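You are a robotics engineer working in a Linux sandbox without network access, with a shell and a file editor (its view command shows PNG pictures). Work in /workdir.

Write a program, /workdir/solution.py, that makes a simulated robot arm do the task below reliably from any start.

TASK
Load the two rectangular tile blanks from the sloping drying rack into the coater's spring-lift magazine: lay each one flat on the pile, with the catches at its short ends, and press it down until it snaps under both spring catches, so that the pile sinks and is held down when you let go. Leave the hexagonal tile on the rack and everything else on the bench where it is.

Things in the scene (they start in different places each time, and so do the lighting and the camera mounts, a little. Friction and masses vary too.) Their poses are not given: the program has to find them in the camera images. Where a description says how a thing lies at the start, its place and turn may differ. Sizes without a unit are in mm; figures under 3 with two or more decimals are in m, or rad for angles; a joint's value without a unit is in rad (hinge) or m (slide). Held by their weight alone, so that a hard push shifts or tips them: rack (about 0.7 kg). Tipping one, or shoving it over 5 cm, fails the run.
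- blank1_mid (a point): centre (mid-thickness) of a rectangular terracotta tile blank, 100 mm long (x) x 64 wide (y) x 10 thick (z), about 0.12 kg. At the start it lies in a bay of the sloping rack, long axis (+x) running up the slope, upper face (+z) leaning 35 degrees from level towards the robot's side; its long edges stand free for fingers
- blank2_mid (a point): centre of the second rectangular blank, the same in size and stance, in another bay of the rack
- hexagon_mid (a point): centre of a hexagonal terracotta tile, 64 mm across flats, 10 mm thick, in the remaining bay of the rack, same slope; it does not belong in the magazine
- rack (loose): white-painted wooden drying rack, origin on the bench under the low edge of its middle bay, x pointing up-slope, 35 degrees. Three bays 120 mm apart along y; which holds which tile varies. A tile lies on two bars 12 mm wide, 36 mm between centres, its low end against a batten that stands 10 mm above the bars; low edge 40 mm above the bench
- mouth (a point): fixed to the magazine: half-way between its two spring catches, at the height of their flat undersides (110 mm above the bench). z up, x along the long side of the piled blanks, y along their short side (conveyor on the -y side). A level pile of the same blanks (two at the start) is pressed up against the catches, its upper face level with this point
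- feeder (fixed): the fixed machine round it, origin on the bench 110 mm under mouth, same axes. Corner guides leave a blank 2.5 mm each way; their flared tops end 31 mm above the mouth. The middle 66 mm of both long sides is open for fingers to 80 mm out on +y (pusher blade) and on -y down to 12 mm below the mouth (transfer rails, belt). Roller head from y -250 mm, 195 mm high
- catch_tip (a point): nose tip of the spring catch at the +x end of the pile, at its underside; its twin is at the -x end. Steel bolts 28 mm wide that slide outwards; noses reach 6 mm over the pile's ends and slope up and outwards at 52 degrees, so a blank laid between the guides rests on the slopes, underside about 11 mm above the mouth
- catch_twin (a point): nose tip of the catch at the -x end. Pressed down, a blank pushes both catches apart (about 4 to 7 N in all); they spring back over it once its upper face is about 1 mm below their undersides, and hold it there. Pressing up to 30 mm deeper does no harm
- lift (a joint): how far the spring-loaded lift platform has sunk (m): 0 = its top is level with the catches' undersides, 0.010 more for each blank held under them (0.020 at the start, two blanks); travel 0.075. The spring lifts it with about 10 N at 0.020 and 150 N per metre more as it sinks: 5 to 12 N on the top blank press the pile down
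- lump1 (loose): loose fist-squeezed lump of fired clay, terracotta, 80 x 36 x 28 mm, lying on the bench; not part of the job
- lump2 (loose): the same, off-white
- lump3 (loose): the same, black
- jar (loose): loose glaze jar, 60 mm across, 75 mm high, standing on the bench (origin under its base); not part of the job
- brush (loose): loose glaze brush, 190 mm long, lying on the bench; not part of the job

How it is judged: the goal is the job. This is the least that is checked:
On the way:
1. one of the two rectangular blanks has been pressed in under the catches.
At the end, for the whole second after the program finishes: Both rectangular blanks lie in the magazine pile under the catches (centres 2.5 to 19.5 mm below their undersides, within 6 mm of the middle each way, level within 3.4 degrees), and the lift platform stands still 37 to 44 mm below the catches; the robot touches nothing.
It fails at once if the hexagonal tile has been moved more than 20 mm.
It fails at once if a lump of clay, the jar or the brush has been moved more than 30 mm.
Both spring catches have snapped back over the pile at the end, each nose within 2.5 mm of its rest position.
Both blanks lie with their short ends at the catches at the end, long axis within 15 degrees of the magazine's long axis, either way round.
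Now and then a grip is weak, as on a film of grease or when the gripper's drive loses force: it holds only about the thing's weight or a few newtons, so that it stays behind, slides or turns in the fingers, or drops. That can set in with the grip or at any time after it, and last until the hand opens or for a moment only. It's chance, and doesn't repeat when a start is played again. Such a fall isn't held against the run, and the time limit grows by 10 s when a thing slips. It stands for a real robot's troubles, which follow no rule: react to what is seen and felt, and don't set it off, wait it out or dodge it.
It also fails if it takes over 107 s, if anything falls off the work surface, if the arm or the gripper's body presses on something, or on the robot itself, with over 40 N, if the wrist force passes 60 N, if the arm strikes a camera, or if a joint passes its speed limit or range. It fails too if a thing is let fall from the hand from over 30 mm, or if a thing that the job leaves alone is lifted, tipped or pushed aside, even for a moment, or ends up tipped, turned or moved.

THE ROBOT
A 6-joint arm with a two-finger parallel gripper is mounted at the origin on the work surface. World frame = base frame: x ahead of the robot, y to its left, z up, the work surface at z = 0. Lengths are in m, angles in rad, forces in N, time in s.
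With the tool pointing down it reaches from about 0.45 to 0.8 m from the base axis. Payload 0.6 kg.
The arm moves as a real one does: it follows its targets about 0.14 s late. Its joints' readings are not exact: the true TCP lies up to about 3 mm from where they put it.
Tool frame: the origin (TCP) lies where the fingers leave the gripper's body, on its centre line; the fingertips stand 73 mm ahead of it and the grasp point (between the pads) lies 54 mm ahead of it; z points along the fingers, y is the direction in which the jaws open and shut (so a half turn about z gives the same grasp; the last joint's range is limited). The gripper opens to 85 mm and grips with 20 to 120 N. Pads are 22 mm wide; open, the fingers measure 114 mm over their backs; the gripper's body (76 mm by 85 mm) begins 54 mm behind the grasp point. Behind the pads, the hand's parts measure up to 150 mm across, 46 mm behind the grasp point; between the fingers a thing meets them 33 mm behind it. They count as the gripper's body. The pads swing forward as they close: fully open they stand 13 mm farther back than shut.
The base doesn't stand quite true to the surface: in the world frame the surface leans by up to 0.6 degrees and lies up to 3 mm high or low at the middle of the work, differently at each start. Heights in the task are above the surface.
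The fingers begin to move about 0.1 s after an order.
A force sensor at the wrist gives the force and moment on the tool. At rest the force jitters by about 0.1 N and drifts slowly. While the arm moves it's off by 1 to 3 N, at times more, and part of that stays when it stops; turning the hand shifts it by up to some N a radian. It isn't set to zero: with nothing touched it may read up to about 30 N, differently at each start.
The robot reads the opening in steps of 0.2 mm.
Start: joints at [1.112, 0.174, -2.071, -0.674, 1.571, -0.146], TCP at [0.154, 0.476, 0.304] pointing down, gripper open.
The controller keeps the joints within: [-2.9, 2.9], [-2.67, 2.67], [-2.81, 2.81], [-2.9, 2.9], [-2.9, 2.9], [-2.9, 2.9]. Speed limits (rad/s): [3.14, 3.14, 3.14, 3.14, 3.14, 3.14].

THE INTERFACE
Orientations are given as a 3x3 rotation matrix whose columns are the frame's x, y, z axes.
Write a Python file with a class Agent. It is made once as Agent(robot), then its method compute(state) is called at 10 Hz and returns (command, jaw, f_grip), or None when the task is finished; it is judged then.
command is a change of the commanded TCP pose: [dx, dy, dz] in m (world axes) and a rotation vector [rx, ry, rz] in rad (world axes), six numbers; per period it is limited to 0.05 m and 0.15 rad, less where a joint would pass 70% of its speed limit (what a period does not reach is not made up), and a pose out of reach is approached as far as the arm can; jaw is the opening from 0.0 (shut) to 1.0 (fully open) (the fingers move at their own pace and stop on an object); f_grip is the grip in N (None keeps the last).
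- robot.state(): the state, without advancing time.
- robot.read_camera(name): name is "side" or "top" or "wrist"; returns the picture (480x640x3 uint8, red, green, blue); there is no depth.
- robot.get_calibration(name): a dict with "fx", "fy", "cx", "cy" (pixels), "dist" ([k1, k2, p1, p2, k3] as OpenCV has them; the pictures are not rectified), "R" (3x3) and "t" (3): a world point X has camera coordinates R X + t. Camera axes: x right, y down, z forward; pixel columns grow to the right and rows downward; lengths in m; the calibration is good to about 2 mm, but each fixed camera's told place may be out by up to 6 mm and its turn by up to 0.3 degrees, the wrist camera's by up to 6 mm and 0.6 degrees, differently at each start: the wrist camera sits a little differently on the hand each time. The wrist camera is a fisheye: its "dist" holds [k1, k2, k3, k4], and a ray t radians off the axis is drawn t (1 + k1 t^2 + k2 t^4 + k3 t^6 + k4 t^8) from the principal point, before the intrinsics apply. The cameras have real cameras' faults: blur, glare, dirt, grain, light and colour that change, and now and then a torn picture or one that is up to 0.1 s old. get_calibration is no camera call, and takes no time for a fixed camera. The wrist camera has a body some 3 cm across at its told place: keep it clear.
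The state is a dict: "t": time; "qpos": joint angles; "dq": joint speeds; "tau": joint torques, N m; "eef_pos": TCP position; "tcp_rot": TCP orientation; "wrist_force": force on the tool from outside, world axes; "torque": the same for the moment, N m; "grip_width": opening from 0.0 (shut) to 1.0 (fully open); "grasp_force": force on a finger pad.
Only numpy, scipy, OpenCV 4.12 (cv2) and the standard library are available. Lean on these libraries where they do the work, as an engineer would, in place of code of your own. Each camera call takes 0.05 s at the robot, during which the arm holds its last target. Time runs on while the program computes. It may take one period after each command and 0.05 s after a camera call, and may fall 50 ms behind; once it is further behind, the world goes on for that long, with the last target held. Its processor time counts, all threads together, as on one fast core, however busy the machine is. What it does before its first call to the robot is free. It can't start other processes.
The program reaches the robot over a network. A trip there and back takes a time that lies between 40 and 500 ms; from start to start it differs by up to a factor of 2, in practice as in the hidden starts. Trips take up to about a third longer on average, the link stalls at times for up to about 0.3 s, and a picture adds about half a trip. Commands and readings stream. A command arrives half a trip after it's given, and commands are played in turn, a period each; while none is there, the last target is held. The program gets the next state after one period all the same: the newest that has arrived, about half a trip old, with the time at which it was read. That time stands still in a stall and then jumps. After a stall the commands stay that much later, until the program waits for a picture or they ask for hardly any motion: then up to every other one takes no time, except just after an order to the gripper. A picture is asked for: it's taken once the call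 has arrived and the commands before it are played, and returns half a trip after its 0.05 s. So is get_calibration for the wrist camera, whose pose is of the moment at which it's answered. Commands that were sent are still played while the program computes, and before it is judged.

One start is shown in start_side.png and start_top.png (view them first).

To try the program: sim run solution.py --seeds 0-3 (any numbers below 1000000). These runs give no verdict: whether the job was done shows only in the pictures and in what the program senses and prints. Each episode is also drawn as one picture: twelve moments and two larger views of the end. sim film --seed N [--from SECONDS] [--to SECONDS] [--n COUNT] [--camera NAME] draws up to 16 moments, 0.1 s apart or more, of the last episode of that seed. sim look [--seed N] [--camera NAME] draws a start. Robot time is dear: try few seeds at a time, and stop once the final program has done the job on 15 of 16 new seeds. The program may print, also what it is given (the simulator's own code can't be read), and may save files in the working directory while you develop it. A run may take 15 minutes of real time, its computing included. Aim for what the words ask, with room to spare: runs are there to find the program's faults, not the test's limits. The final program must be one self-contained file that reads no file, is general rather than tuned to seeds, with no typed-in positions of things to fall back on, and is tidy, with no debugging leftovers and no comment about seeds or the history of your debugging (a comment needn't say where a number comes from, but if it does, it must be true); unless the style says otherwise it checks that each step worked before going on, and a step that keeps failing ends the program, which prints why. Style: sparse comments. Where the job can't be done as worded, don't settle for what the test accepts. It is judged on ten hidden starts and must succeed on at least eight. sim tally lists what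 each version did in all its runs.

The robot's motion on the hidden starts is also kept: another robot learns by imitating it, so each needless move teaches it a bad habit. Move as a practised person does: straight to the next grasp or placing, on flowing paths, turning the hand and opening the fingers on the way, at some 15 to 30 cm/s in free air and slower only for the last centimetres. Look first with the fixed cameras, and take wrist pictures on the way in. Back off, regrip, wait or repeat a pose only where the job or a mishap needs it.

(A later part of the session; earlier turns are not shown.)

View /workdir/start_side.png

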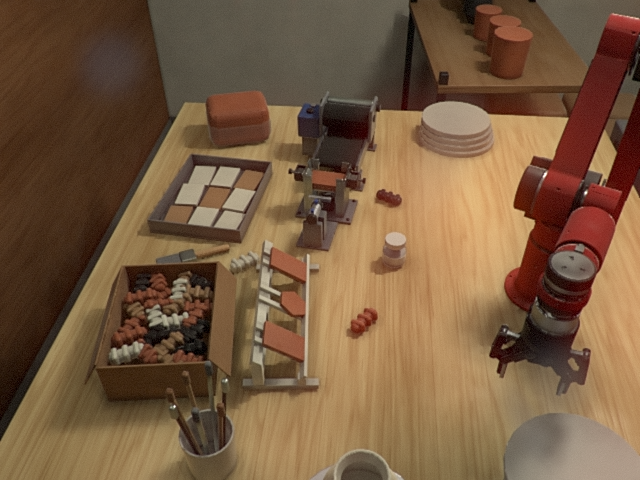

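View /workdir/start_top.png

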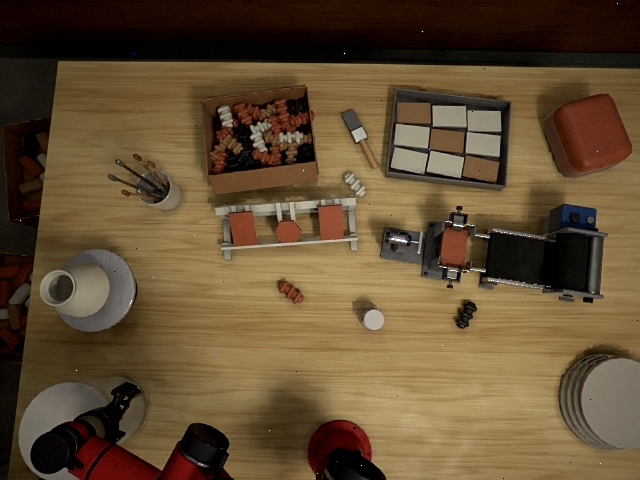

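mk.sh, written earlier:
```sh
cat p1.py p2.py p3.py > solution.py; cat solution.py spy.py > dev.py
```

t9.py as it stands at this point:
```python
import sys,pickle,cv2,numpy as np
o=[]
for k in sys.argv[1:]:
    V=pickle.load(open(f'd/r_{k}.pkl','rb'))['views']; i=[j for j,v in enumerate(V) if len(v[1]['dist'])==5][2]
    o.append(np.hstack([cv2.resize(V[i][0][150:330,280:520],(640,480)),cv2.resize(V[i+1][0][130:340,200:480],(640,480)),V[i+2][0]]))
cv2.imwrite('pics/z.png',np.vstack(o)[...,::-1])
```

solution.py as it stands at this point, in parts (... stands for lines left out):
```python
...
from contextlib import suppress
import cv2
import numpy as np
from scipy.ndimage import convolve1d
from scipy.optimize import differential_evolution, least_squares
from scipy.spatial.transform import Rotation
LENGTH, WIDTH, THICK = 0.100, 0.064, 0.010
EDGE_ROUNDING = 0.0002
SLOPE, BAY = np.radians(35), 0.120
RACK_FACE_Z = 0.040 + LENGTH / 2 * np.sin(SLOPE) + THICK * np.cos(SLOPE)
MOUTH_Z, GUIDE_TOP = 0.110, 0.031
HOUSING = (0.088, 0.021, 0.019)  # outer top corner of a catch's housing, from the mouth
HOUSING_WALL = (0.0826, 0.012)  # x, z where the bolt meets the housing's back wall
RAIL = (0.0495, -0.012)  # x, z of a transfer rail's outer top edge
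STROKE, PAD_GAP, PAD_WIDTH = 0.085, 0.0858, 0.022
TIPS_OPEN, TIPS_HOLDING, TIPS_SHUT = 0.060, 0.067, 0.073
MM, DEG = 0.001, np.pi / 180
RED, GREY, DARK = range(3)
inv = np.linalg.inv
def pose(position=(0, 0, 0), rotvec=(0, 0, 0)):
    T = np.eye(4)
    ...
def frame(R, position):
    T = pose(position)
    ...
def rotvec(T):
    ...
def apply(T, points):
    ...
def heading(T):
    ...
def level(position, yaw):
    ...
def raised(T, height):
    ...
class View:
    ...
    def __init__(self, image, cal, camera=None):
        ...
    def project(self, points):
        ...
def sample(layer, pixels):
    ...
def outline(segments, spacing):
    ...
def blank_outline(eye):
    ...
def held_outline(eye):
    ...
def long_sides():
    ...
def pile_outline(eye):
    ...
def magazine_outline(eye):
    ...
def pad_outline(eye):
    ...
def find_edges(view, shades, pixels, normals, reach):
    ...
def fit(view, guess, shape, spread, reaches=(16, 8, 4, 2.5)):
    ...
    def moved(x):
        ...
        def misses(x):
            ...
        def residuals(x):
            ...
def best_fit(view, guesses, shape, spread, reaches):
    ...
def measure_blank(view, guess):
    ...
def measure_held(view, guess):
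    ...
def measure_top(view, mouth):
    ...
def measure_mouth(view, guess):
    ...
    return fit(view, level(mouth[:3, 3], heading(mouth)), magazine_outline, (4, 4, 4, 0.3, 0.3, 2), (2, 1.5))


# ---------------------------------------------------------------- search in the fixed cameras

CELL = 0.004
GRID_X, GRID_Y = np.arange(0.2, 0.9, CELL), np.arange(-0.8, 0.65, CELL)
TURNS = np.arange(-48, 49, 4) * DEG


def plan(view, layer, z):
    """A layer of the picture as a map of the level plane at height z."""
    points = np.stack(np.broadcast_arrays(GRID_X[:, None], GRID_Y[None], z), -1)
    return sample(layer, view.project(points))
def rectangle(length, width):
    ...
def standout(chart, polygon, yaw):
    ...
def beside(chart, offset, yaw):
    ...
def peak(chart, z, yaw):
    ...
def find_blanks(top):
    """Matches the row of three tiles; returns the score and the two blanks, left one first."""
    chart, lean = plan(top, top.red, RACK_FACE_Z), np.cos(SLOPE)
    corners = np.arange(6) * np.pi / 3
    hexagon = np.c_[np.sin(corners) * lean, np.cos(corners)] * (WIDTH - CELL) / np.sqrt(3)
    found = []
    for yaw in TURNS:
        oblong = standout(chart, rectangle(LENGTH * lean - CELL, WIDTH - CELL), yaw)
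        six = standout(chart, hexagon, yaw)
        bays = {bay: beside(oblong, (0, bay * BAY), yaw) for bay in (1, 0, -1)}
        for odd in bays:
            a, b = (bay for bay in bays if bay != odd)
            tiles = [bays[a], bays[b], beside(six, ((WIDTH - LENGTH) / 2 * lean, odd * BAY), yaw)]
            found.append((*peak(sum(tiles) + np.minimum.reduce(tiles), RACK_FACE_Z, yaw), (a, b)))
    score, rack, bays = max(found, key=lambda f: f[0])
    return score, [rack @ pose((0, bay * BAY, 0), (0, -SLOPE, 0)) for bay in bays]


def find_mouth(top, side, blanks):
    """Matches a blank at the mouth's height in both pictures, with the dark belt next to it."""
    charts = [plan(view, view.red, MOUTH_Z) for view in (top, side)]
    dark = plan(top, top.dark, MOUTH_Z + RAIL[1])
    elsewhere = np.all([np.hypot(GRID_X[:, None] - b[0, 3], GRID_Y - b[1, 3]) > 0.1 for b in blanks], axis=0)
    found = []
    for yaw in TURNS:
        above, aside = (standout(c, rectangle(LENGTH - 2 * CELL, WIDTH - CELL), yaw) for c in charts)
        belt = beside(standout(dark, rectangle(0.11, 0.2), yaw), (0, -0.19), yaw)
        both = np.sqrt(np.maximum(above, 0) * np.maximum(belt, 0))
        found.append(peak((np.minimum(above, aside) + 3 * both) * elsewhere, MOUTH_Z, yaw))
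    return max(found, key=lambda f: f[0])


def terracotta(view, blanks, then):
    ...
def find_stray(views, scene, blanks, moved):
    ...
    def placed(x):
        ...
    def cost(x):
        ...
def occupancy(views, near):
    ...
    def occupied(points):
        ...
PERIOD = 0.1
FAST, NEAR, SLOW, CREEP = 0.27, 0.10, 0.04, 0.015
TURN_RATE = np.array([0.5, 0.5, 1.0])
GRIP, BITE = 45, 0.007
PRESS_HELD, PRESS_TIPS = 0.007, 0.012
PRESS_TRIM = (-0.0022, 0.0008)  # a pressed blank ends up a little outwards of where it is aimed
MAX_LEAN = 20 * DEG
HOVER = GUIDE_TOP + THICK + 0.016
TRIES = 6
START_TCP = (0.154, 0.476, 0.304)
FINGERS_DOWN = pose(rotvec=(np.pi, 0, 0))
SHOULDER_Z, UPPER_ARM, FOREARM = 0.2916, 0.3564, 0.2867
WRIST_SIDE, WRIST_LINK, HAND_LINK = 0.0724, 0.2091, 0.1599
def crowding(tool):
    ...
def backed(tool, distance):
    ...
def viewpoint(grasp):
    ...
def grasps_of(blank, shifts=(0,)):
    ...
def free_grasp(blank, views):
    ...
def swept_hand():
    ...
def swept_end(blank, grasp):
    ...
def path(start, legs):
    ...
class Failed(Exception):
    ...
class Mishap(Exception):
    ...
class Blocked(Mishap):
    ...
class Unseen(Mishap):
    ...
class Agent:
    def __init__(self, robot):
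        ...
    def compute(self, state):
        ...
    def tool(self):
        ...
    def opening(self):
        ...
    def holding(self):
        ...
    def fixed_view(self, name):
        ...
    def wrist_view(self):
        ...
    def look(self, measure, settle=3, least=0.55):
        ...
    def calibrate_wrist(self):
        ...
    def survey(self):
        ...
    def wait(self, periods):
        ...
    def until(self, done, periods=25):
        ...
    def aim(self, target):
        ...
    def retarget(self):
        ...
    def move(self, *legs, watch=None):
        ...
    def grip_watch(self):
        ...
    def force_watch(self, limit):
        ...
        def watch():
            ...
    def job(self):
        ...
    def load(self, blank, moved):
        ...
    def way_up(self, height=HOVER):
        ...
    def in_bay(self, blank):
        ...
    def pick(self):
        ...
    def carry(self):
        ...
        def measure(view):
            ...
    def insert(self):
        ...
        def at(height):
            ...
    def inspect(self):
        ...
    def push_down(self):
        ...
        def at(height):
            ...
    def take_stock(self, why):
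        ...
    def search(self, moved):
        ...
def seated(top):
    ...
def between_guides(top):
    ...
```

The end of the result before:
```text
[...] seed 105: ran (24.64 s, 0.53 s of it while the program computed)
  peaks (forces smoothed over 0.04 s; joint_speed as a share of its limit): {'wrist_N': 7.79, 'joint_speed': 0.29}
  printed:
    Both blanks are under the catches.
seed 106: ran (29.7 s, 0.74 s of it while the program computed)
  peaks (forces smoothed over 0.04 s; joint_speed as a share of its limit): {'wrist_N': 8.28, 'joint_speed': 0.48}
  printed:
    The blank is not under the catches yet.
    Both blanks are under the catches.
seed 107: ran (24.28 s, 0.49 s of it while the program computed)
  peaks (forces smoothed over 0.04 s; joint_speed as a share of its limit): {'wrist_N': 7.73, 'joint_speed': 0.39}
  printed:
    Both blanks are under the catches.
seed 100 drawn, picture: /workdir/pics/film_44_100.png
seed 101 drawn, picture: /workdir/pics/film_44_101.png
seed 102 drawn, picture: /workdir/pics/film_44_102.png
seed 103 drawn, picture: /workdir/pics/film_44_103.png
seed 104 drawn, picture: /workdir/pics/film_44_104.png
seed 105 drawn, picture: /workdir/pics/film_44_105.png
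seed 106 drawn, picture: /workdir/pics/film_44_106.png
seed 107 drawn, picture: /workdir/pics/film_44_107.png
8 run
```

```bash
cd /workdir; cat > ends.py <<'E'
import cv2,numpy as np,sys,glob
o=[]
for s in sys.argv[1:]:
    a=cv2.imread(sorted(glob.glob(f'pics/film_*_{s}.png'))[-1]); w=cv2.resize(a[820:990,215:385],(400,400),interpolation=cv2.INTER_CUBIC)
    t=cv2.resize(a[820:1040,730:1100],(560,333)); t=np.vstack([t,np.zeros((67,560,3),np.uint8)])
    f=cv2.resize(a[0:225,0:300][50:200,60:220],(0,0),fx=1,fy=1)
    im=np.hstack([w,t]); cv2.putText(im,s,(410,380),0,1,(0,255,255),2); o.append(im)
cv2.imwrite('pics/z.png',np.vstack([np.hstack(o[i:i+2]) for i in range(0,len(o),2)]))
E
python3 ends.py 100 101 102 103 104 105 106 107; sim film --seed 106 --from 18 --to 29 --n 16 --camera wrist
```

View /workdir/pics/z.png

View /workdir/pics/film_44_106.png

```text
picture: /workdir/pics/part_2_106.png
```

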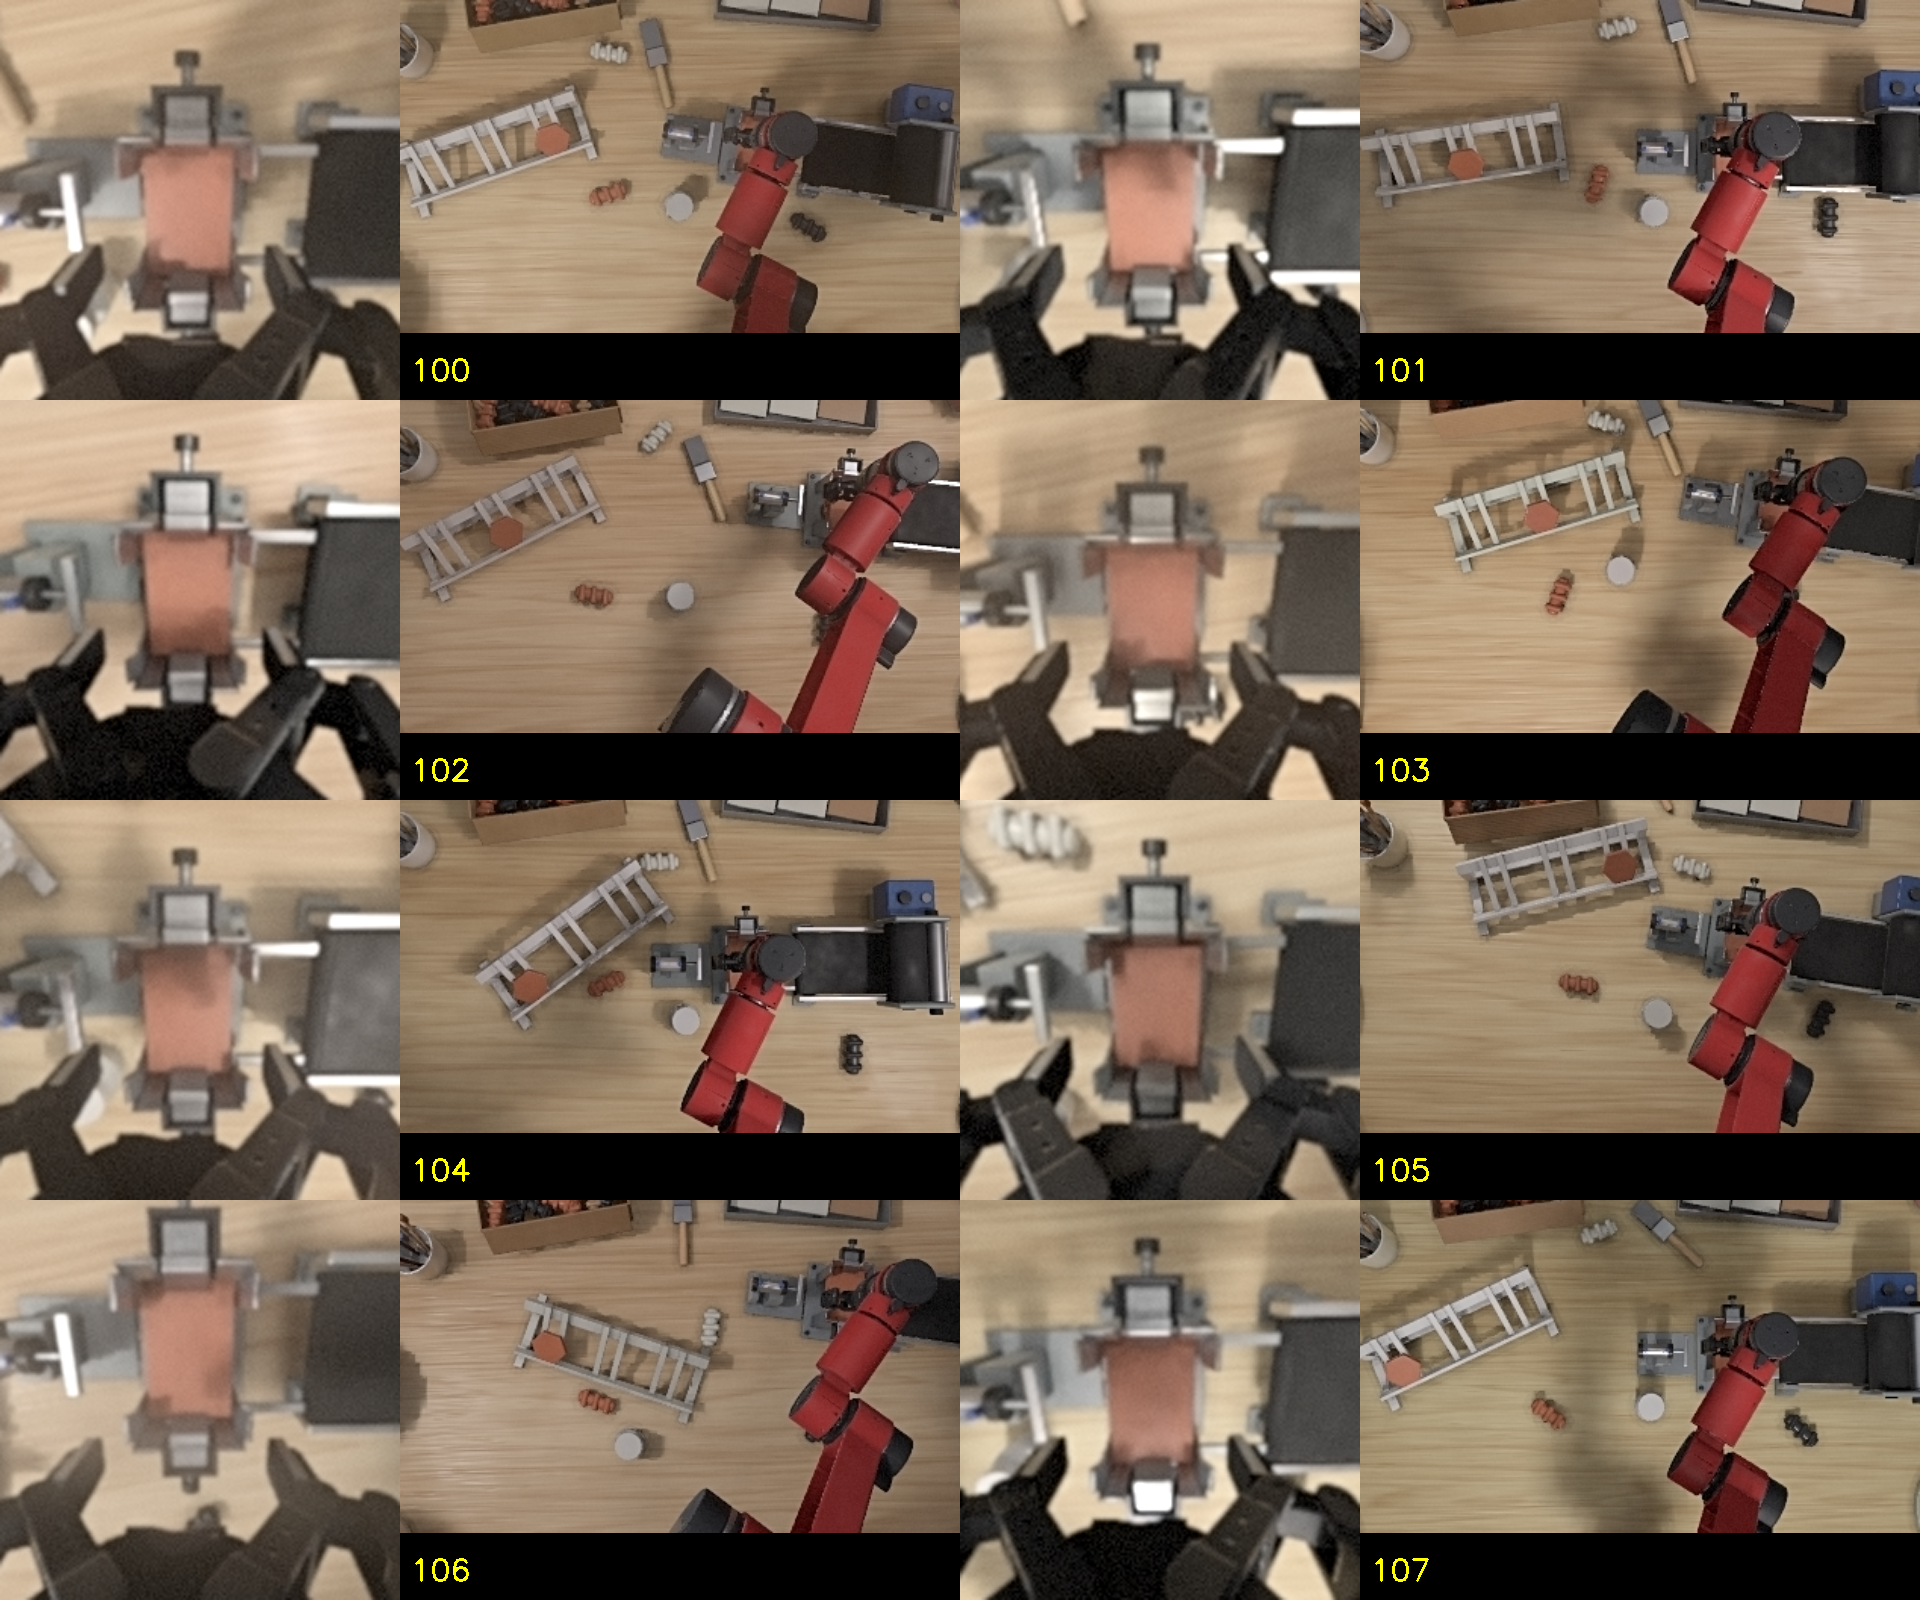

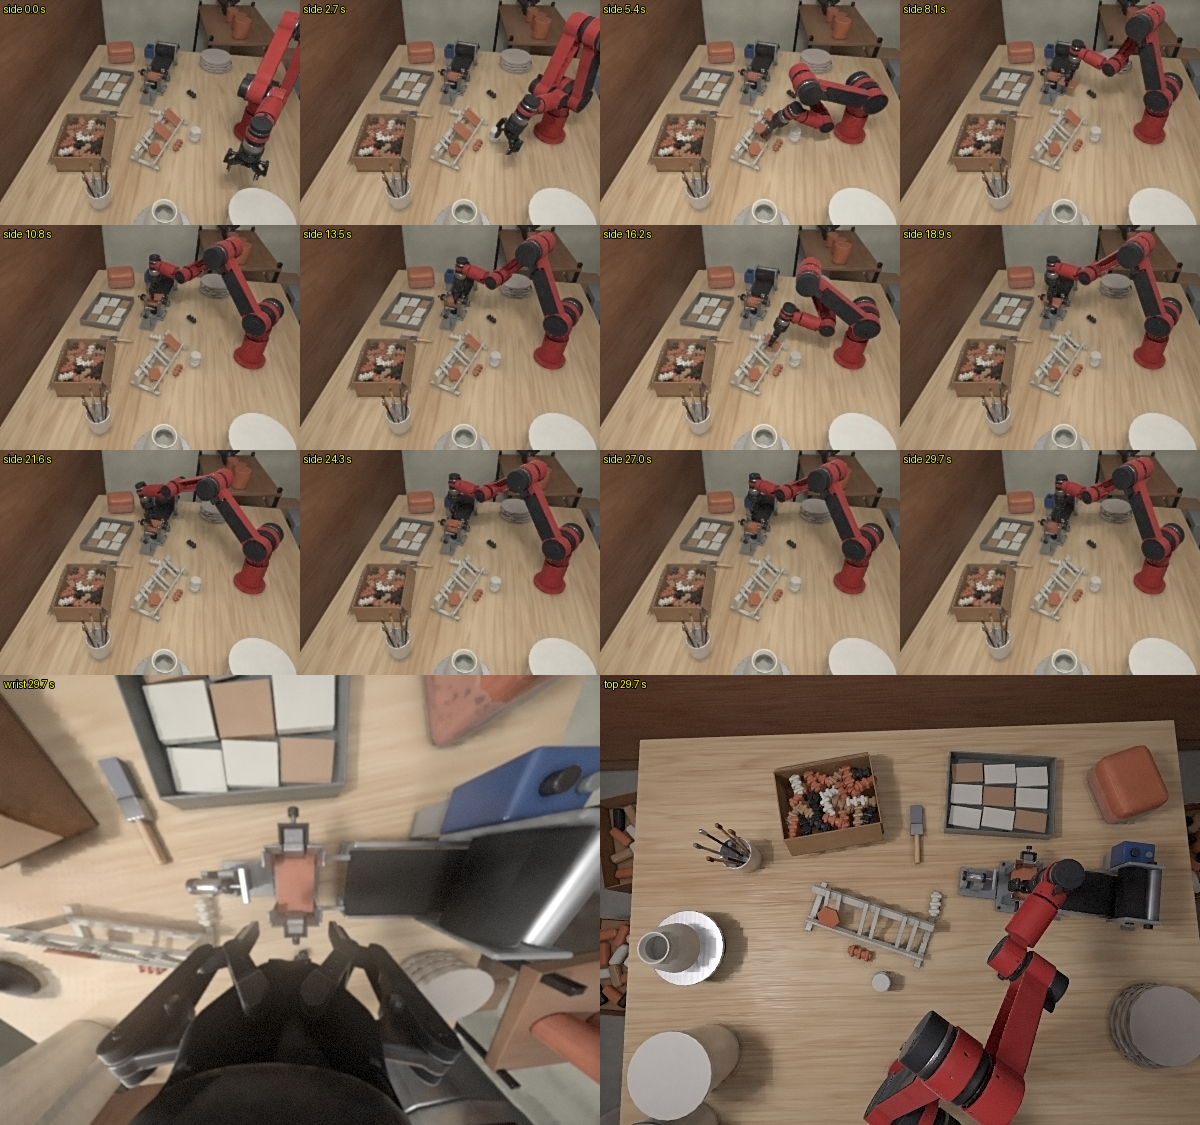

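View /workdir/pics/part_2_106.png

```bash
cd /workdir; sim run solution.py --seeds 108-115 | grep -v drawn; python3 ends.py 108 109 110 111 112 113 114 115; sim tally | tail -3
```

View /workdir/pics/z.png

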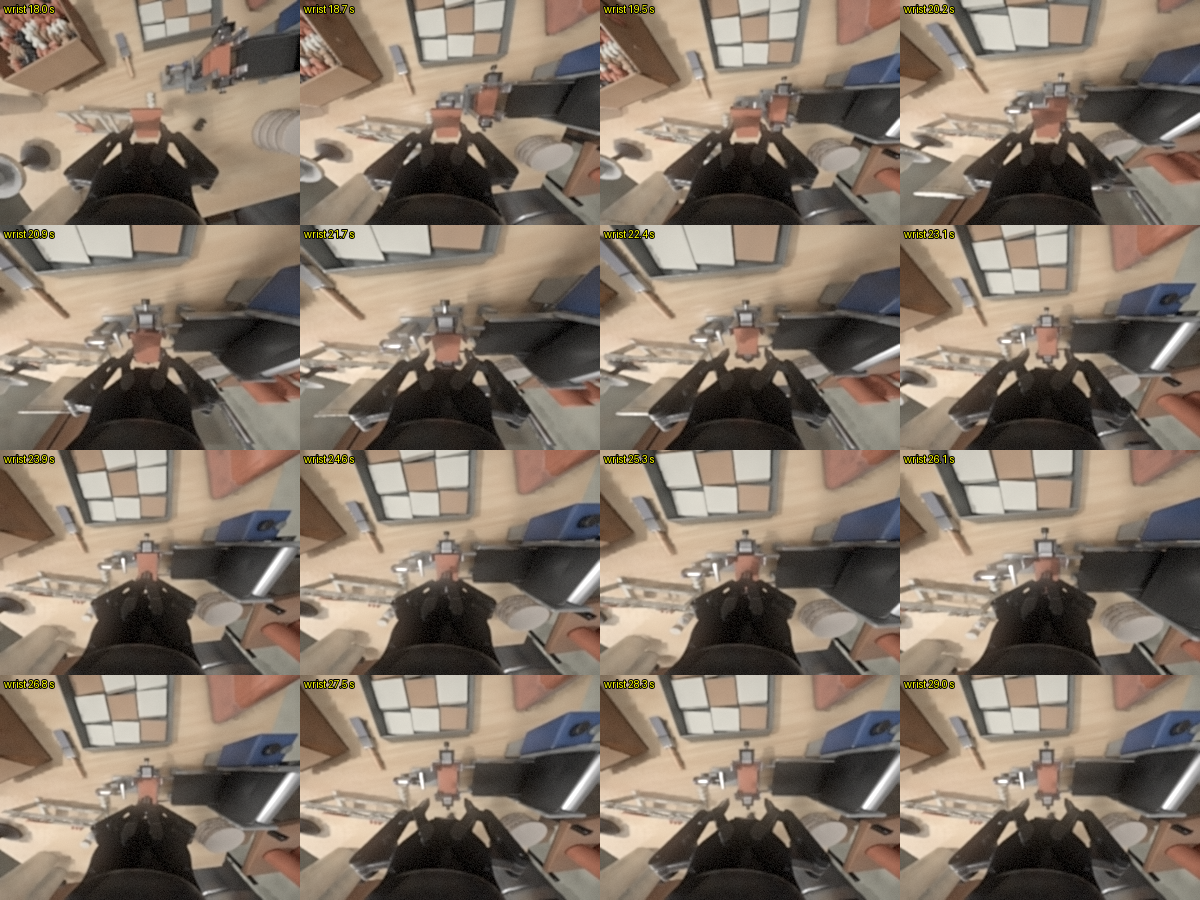

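```text
seed 108: ran (25.05 s, 0.55 s of it while the program computed)
  peaks (forces smoothed over 0.04 s; joint_speed as a share of its limit): {'wrist_N': 7.47, 'joint_speed': 0.38}
  printed:
    Both blanks are under the catches.
seed 109: ran (25.28 s, 0.54 s of it while the program computed)
  peaks (forces smoothed over 0.04 s; joint_speed as a share of its limit): {'wrist_N': 7.7, 'joint_speed': 0.4}
  printed:
    Both blanks are under the catches.
seed 110: ran (24.42 s, 0.52 s of it while the program computed)
  peaks (forces smoothed over 0.04 s; joint_speed as a share of its limit): {'wrist_N': 8.39, 'joint_speed': 0.41}
  printed:
    Both blanks are under the catches.
seed 111: ran (26.37 s, 0.57 s of it while the program computed)
  peaks (forces smoothed over 0.04 s; joint_speed as a share of its limit): {'wrist_N': 7.77, 'joint_speed': 0.33}
  printed:
    Both blanks are under the catches.
seed 112: ran (24.5 s, 0.55 s of it while the program computed)
  peaks (forces smoothed over 0.04 s; joint_speed as a share of its limit): {'wrist_N': 8.12, 'joint_speed': 0.4}
  printed:
    Both blanks are under the catches.
seed 113: ran (23.99 s, 0.58 s of it while the program computed)
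  peaks (forces smoothed over 0.04 s; joint_speed as a share of its limit): {'wrist_N': 7.4, 'joint_speed': 0.33}
  printed:
    Both blanks are under the catches.
seed 114: ran (25.22 s, 0.51 s of it while the program computed)
  peaks (forces smoothed over 0.04 s; joint_speed as a share of its limit): {'wrist_N': 7.73, 'joint_speed': 0.41}
  printed:
    Both blanks are under the catches.
seed 115: ran (24.06 s, 0.47 s of it while the program computed)
  peaks (forces smoothed over 0.04 s; joint_speed as a share of its limit): {'wrist_N': 7.41, 'joint_speed': 0.42}
  printed:
    Both blanks are under the catches.
8 run
version 12, fc.py: 1 runs, on seeds 12; peak wrist force 24 N, highest fall 46 mm, largest shift of a thing to be left alone 30 mm
version 13, fd.py: 2 runs, on seeds 14-15; peak wrist force 19 N, highest fall 82 mm, largest shift of a thing to be left alone 20 mm
version 14, solution.py as it stands: 16 runs, on seeds 100-115; peak wrist force 9 N, highest fall 1 mm, largest shift of a thing to be left alone 20 mm
```

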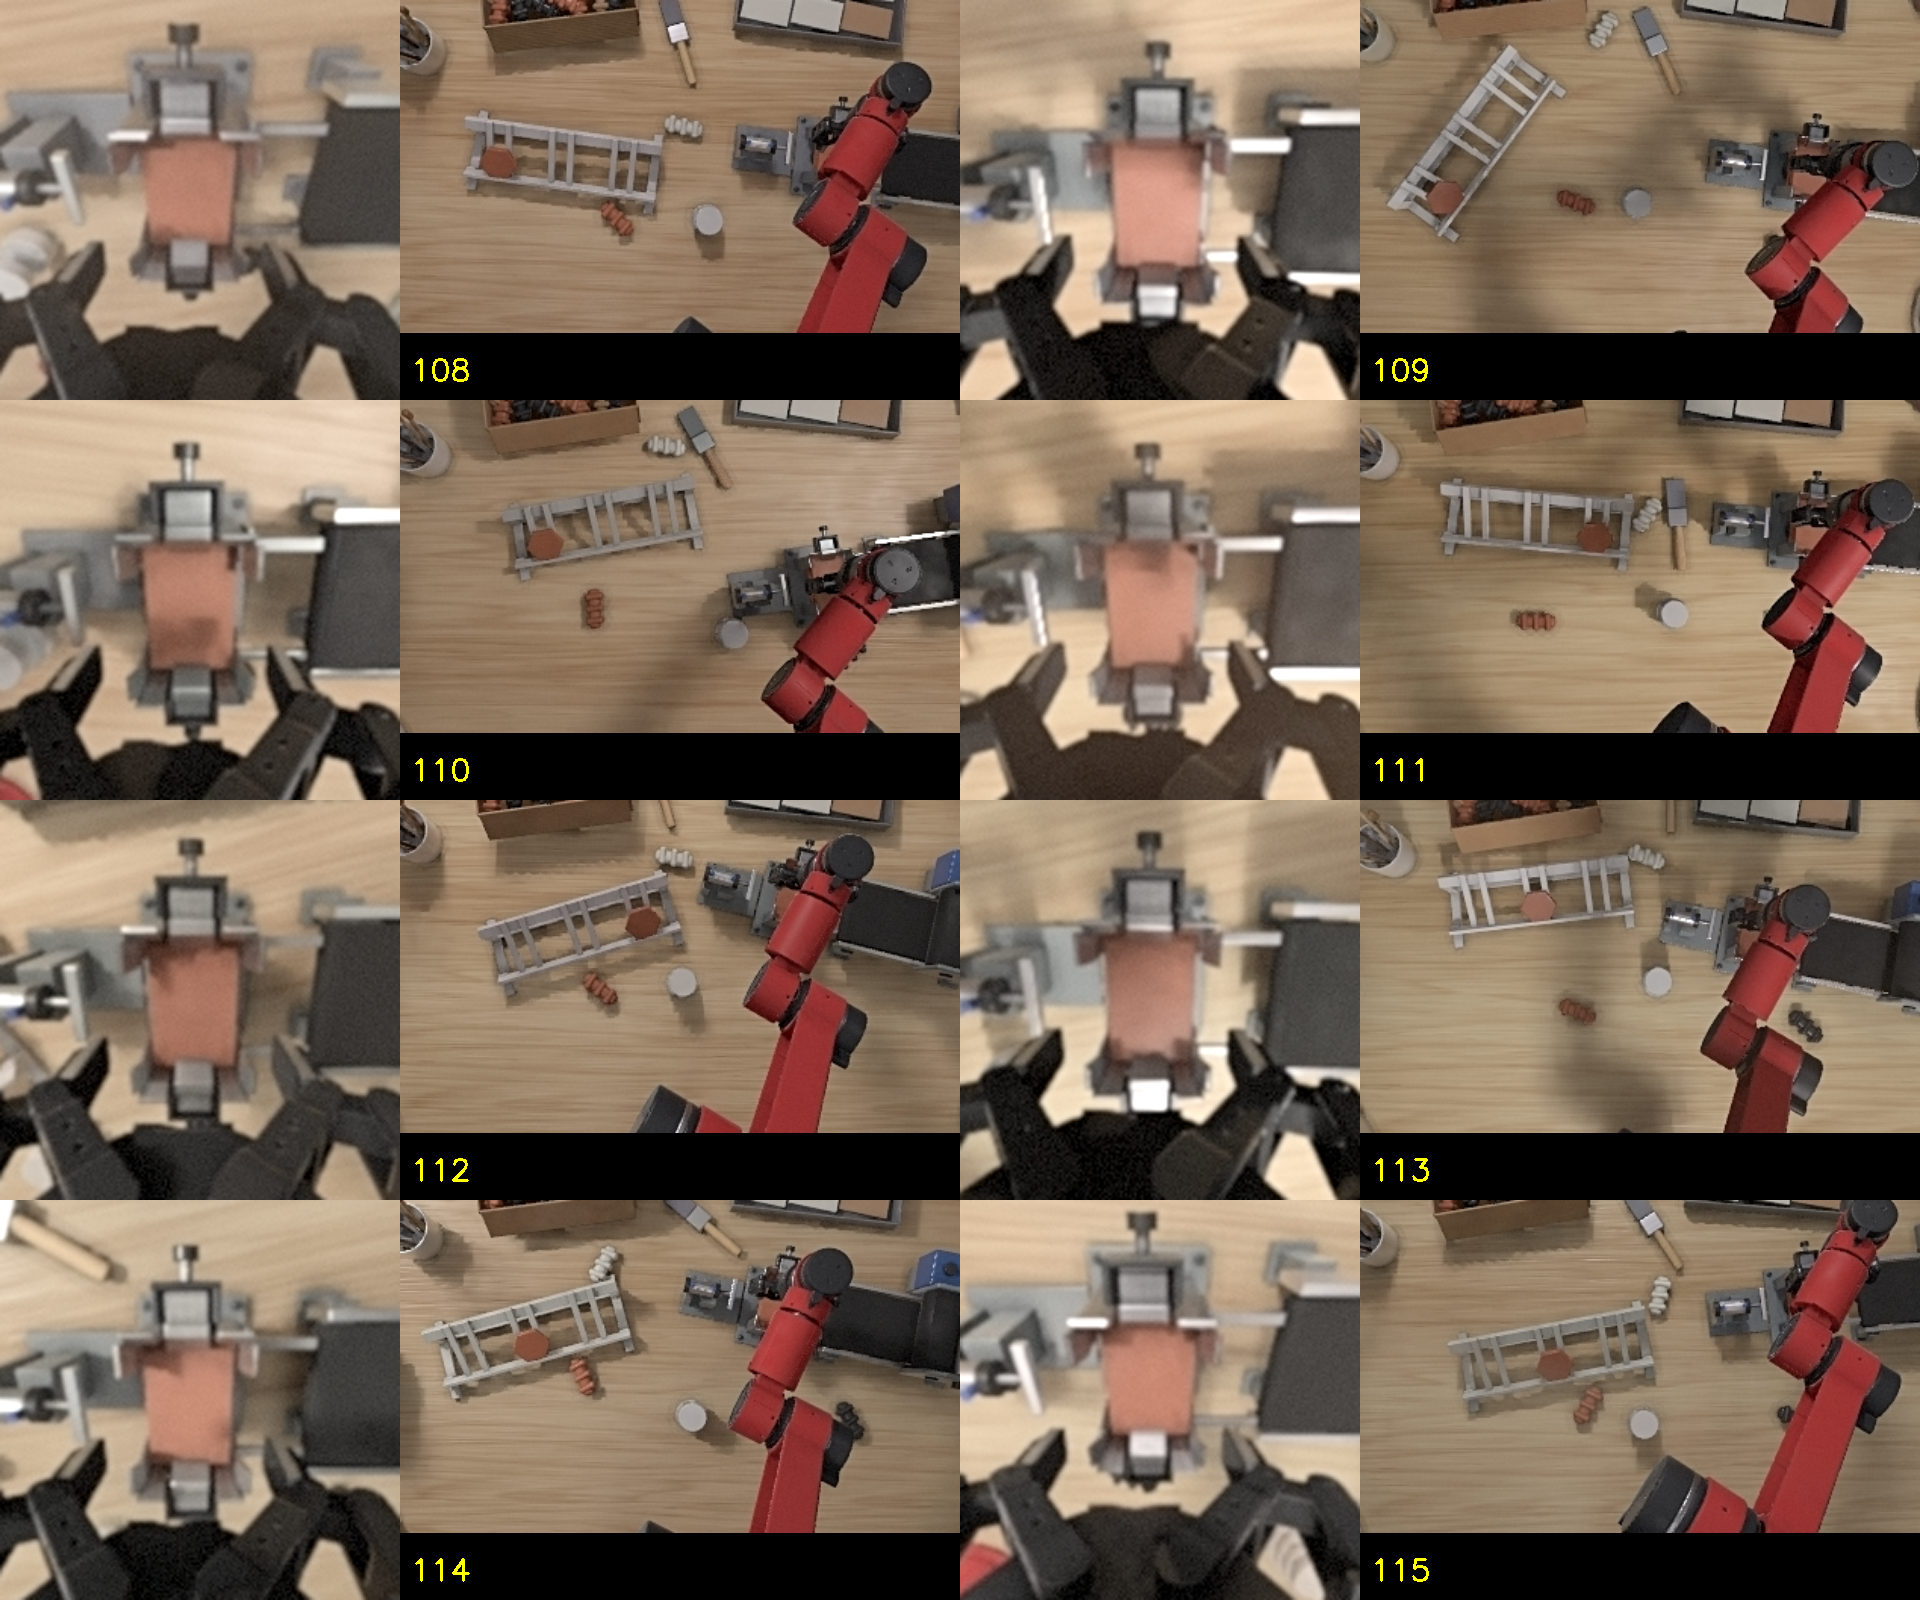

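```bash
cd /workdir; cp solution.py prev.py; python3 - <<'E'
s=open('p2.py').read()
s=s.replace("TURNS = np.arange(-48, 49, 4) * DEG","RACK_TURNS, FEEDER_TURNS = np.arange(-80, 81, 4) * DEG, np.arange(-48, 49, 4) * DEG")
s=s.replace("for yaw in TURNS:","for yaw in RACK_TURNS:",1).replace("for yaw in TURNS:","for yaw in FEEDER_TURNS:",1)
open('p2.py','w').write(s)
E
sh mk.sh; diff prev.py solution.py; python3 - <<'E'
import pickle,glob,numpy as np,prev,solution as S
same=0;n=0
for f in glob.glob('d/r_*.pkl'):
    R=pickle.load(open(f,'rb')); V=R['views']; a=prev.find_blanks(prev.View(*V[1][:2]))[1]; b=S.find_blanks(S.View(*V[1][:2]))[1]
    same+=np.allclose(a,b); n+=1
    i=[j for j,v in enumerate(V) if len(v[1]['dist'])==5]
    if len(i)>2:
        i=i[2]; blank=max([x for x in R['fits'] if x[0]==i+2],key=lambda x:x[5])[4]
        try: g,c=S.free_grasp(blank,[S.View(*V[j][:3]) for j in(i,i+1,i+2)]); print(f,'grasp, clear:',c)
        except S.Failed as e: print(f,e)
print(same,n)
E
sim run fd.py --seeds 16 | grep -v drawn; sim run solution.py --seeds 200-207 | grep -v drawn
```

```text
250c250
< TURNS = np.arange(-48, 49, 4) * DEG
---
> RACK_TURNS, FEEDER_TURNS = np.arange(-80, 81, 4) * DEG, np.arange(-48, 49, 4) * DEG
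291c291
<     for yaw in TURNS:
---
>     for yaw in RACK_TURNS:
309c309
<     for yaw in TURNS:
---
>     for yaw in FEEDER_TURNS:
d/r_6b7da17b.pkl grasp, clear: False
d/r_42564ad4.pkl grasp, clear: False
d/r_4686e18a.pkl grasp, clear: False
d/r_06c8b811.pkl grasp, clear: True
d/r_bf483d7c.pkl the fallen blank stands too steeply to be gripped
d/r_4ee80c7e.pkl there is no room for the hand at the fallen blank
16 16
seed 16: ran (27.79 s, 2.33 s of it while the program computed)
  peaks (forces smoothed over 0.04 s; joint_speed as a share of its limit): {'wrist_N': 5.15, 'joint_speed': 0.37}
  printed:
    rec 78c40e66
    inject y 0.04 7.8
    Mishap: the blank slipped out of the fingers
    Mishap: the blank is not where it was expected
    Stopped: there is no room for the hand at the fallen blank
    rec 78c40e66
1 run
seed 200: ran (25.51 s, 0.63 s of it while the program computed)
  peaks (forces smoothed over 0.04 s; joint_speed as a share of its limit): {'wrist_N': 8.0, 'joint_speed': 0.4}
  printed:
    Both blanks are under the catches.
seed 201: ran (26.1 s, 0.67 s of it while the program computed)
  peaks (forces smoothed over 0.04 s; joint_speed as a share of its limit): {'wrist_N': 8.11, 'joint_speed': 0.43}
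  printed:
    Both blanks are under the catches.
seed 202: ran (24.02 s, 0.64 s of it while the program computed)
  peaks (forces smoothed over 0.04 s; joint_speed as a share of its limit): {'wrist_N': 8.63, 'joint_speed': 0.48}
  printed:
    Both blanks are under the catches.
seed 203: ran (26.72 s, 0.64 s of it while the program computed)
  peaks (forces smoothed over 0.04 s; joint_speed as a share of its limit): {'wrist_N': 7.61, 'joint_speed': 0.37}
  printed:
    Both blanks are under the catches.
seed 204: ran (28.48 s, 0.69 s of it while the program computed)
  peaks (forces smoothed over 0.04 s; joint_speed as a share of its limit): {'wrist_N': 7.47, 'joint_speed': 0.44}
  printed:
    Mishap: the blank slipped out of the fingers
    Both blanks are under the catches.
seed 205: ran (24.12 s, 0.66 s of it while the program computed)
  peaks (forces smoothed over 0.04 s; joint_speed as a share of its limit): {'wrist_N': 7.55, 'joint_speed': 0.41}
  printed:
    Both blanks are under the catches.
seed 206: ran (23.64 s, 0.66 s of it while the program computed)
  peaks (forces smoothed over 0.04 s; joint_speed as a share of its limit): {'wrist_N': 8.12, 'joint_speed': 0.46}
  printed:
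    Both blanks are under the catches.
seed 207: ran (24.17 s, 0.6 s of it while the program computed)
  peaks (forces smoothed over 0.04 s; joint_speed as a share of its limit): {'wrist_N': 8.37, 'joint_speed': 0.38}
  printed:
    Both blanks are under the catches.
8 run
```

```bash
cd /workdir; sim run solution.py --seeds 208-215 | grep -v drawn; python3 t9.py 78c40e66; cp pics/z.png pics/y.png; python3 ends.py $(seq 200 215); python3 -c "
import cv2;a=cv2.imread('pics/z.png');cv2.imwrite('pics/z.png',cv2.resize(cv2.hconcat([a[:1600],a[1600:]]),None,fx=.55,fy=.55,interpolation=cv2.INTER_AREA))"; sim tally | tail -2; grep -n "seed\|open(\|pickle" solution.py
```

View /workdir/pics/z.png

View /workdir/pics/y.png

```text
seed 208: ran (24.95 s, 0.65 s of it while the program computed)
  peaks (forces smoothed over 0.04 s; joint_speed as a share of its limit): {'wrist_N': 7.29, 'joint_speed': 0.47}
  printed:
    Both blanks are under the catches.
seed 209: ran (24.04 s, 0.63 s of it while the program computed)
  peaks (forces smoothed over 0.04 s; joint_speed as a share of its limit): {'wrist_N': 8.08, 'joint_speed': 0.41}
  printed:
    Both blanks are under the catches.
seed 210: ran (26.52 s, 0.67 s of it while the program computed)
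  peaks (forces smoothed over 0.04 s; joint_speed as a share of its limit): {'wrist_N': 7.52, 'joint_speed': 0.34}
  printed:
    Both blanks are under the catches.
seed 211: ran (26.77 s, 0.67 s of it while the program computed)
  peaks (forces smoothed over 0.04 s; joint_speed as a share of its limit): {'wrist_N': 7.26, 'joint_speed': 0.28}
  printed:
    Both blanks are under the catches.
seed 212: ran (25.52 s, 0.63 s of it while the program computed)
  peaks (forces smoothed over 0.04 s; joint_speed as a share of its limit): {'wrist_N': 8.35, 'joint_speed': 0.44}
  printed:
    Both blanks are under the catches.
seed 213: ran (24.6 s, 0.67 s of it while the program computed)
  peaks (forces smoothed over 0.04 s; joint_speed as a share of its limit): {'wrist_N': 7.41, 'joint_speed': 0.43}
  printed:
    Both blanks are under the catches.
seed 214: ran (26.32 s, 0.9 s of it while the program computed)
  peaks (forces smoothed over 0.04 s; joint_speed as a share of its limit): {'wrist_N': 7.43, 'joint_speed': 0.31}
  printed:
    Both blanks are under the catches.
seed 215: ran (29.14 s, 0.65 s of it while the program computed)
  peaks (forces smoothed over 0.04 s; joint_speed as a share of its limit): {'wrist_N': 7.46, 'joint_speed': 0.39}
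  printed:
    Mishap: the blank slipped out of the fingers
    Both blanks are under the catches.
8 run
version 15, fd.py: 1 runs, on seeds 16; peak wrist force 5 N, highest fall 81 mm, largest shift of a thing to be left alone 0 mm
version 16, solution.py as it stands: 16 runs, on seeds 200-215; peak wrist force 9 N, highest fall 0 mm, largest shift of a thing to be left alone 20 mm
361:                                          updating="deferred", polish=False, seed=0) for bounds in (anywhere, flat))
```

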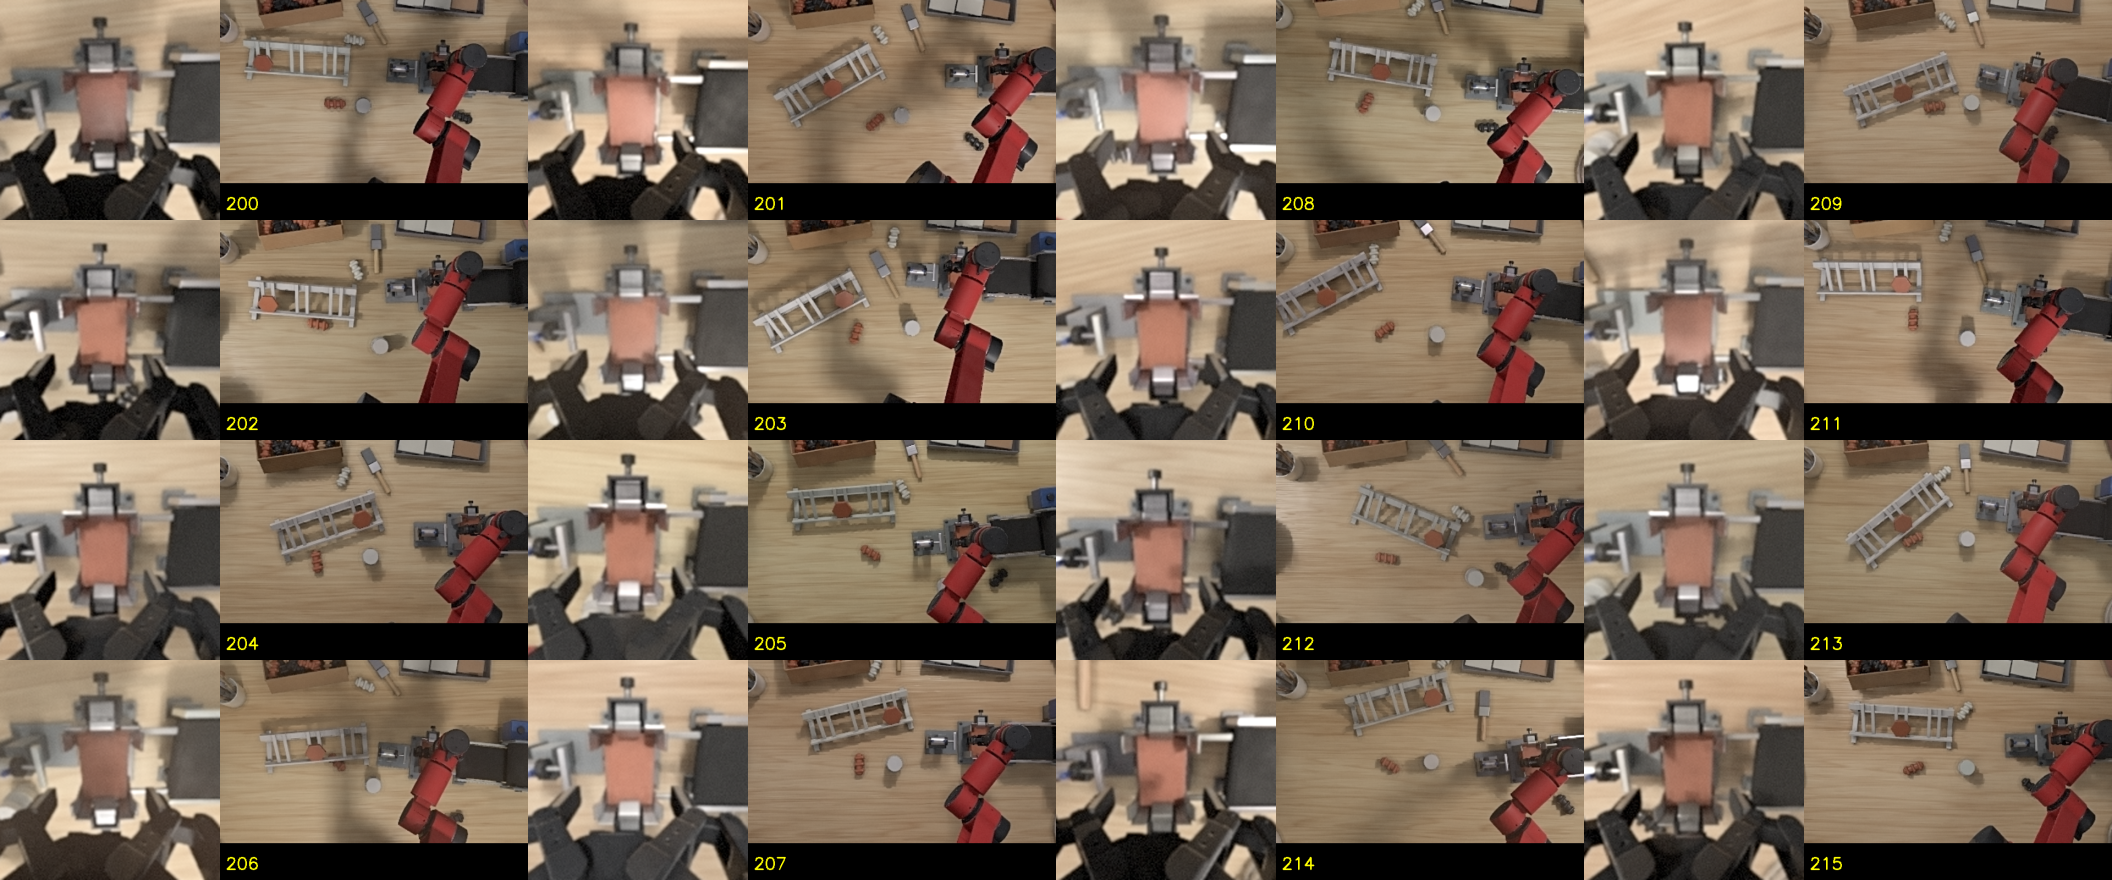

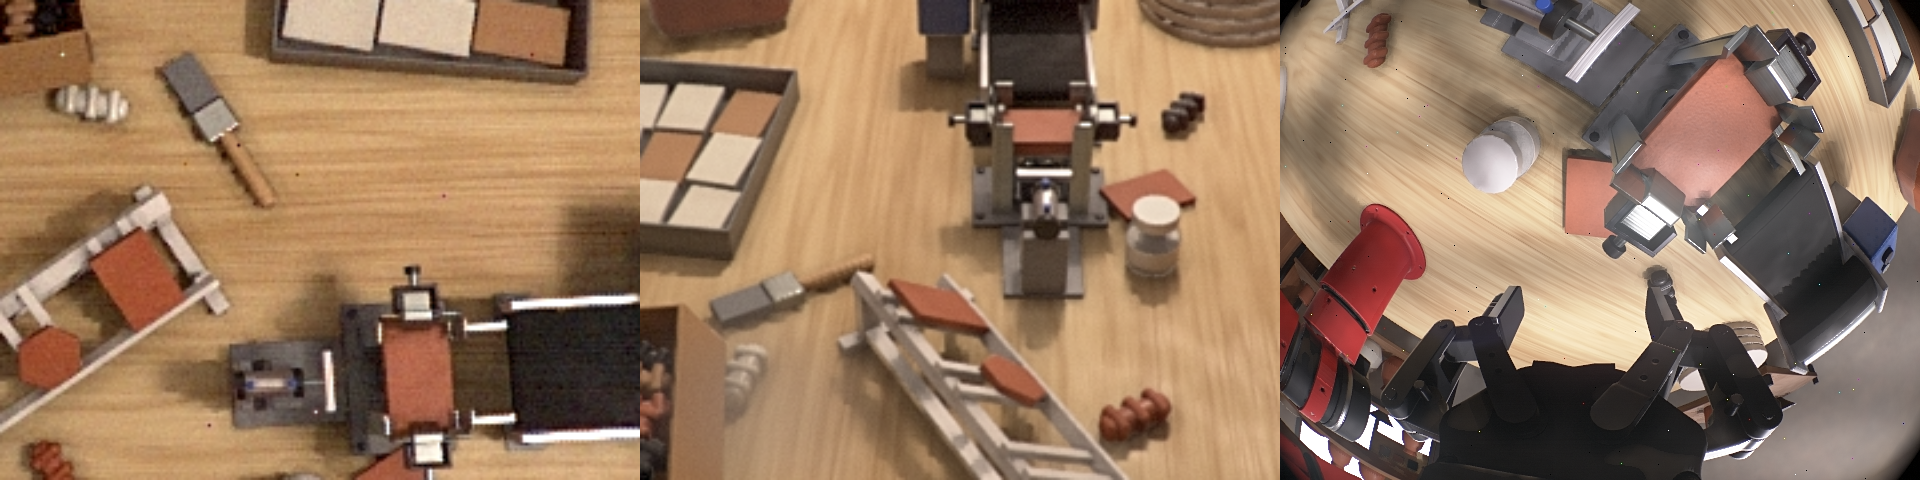

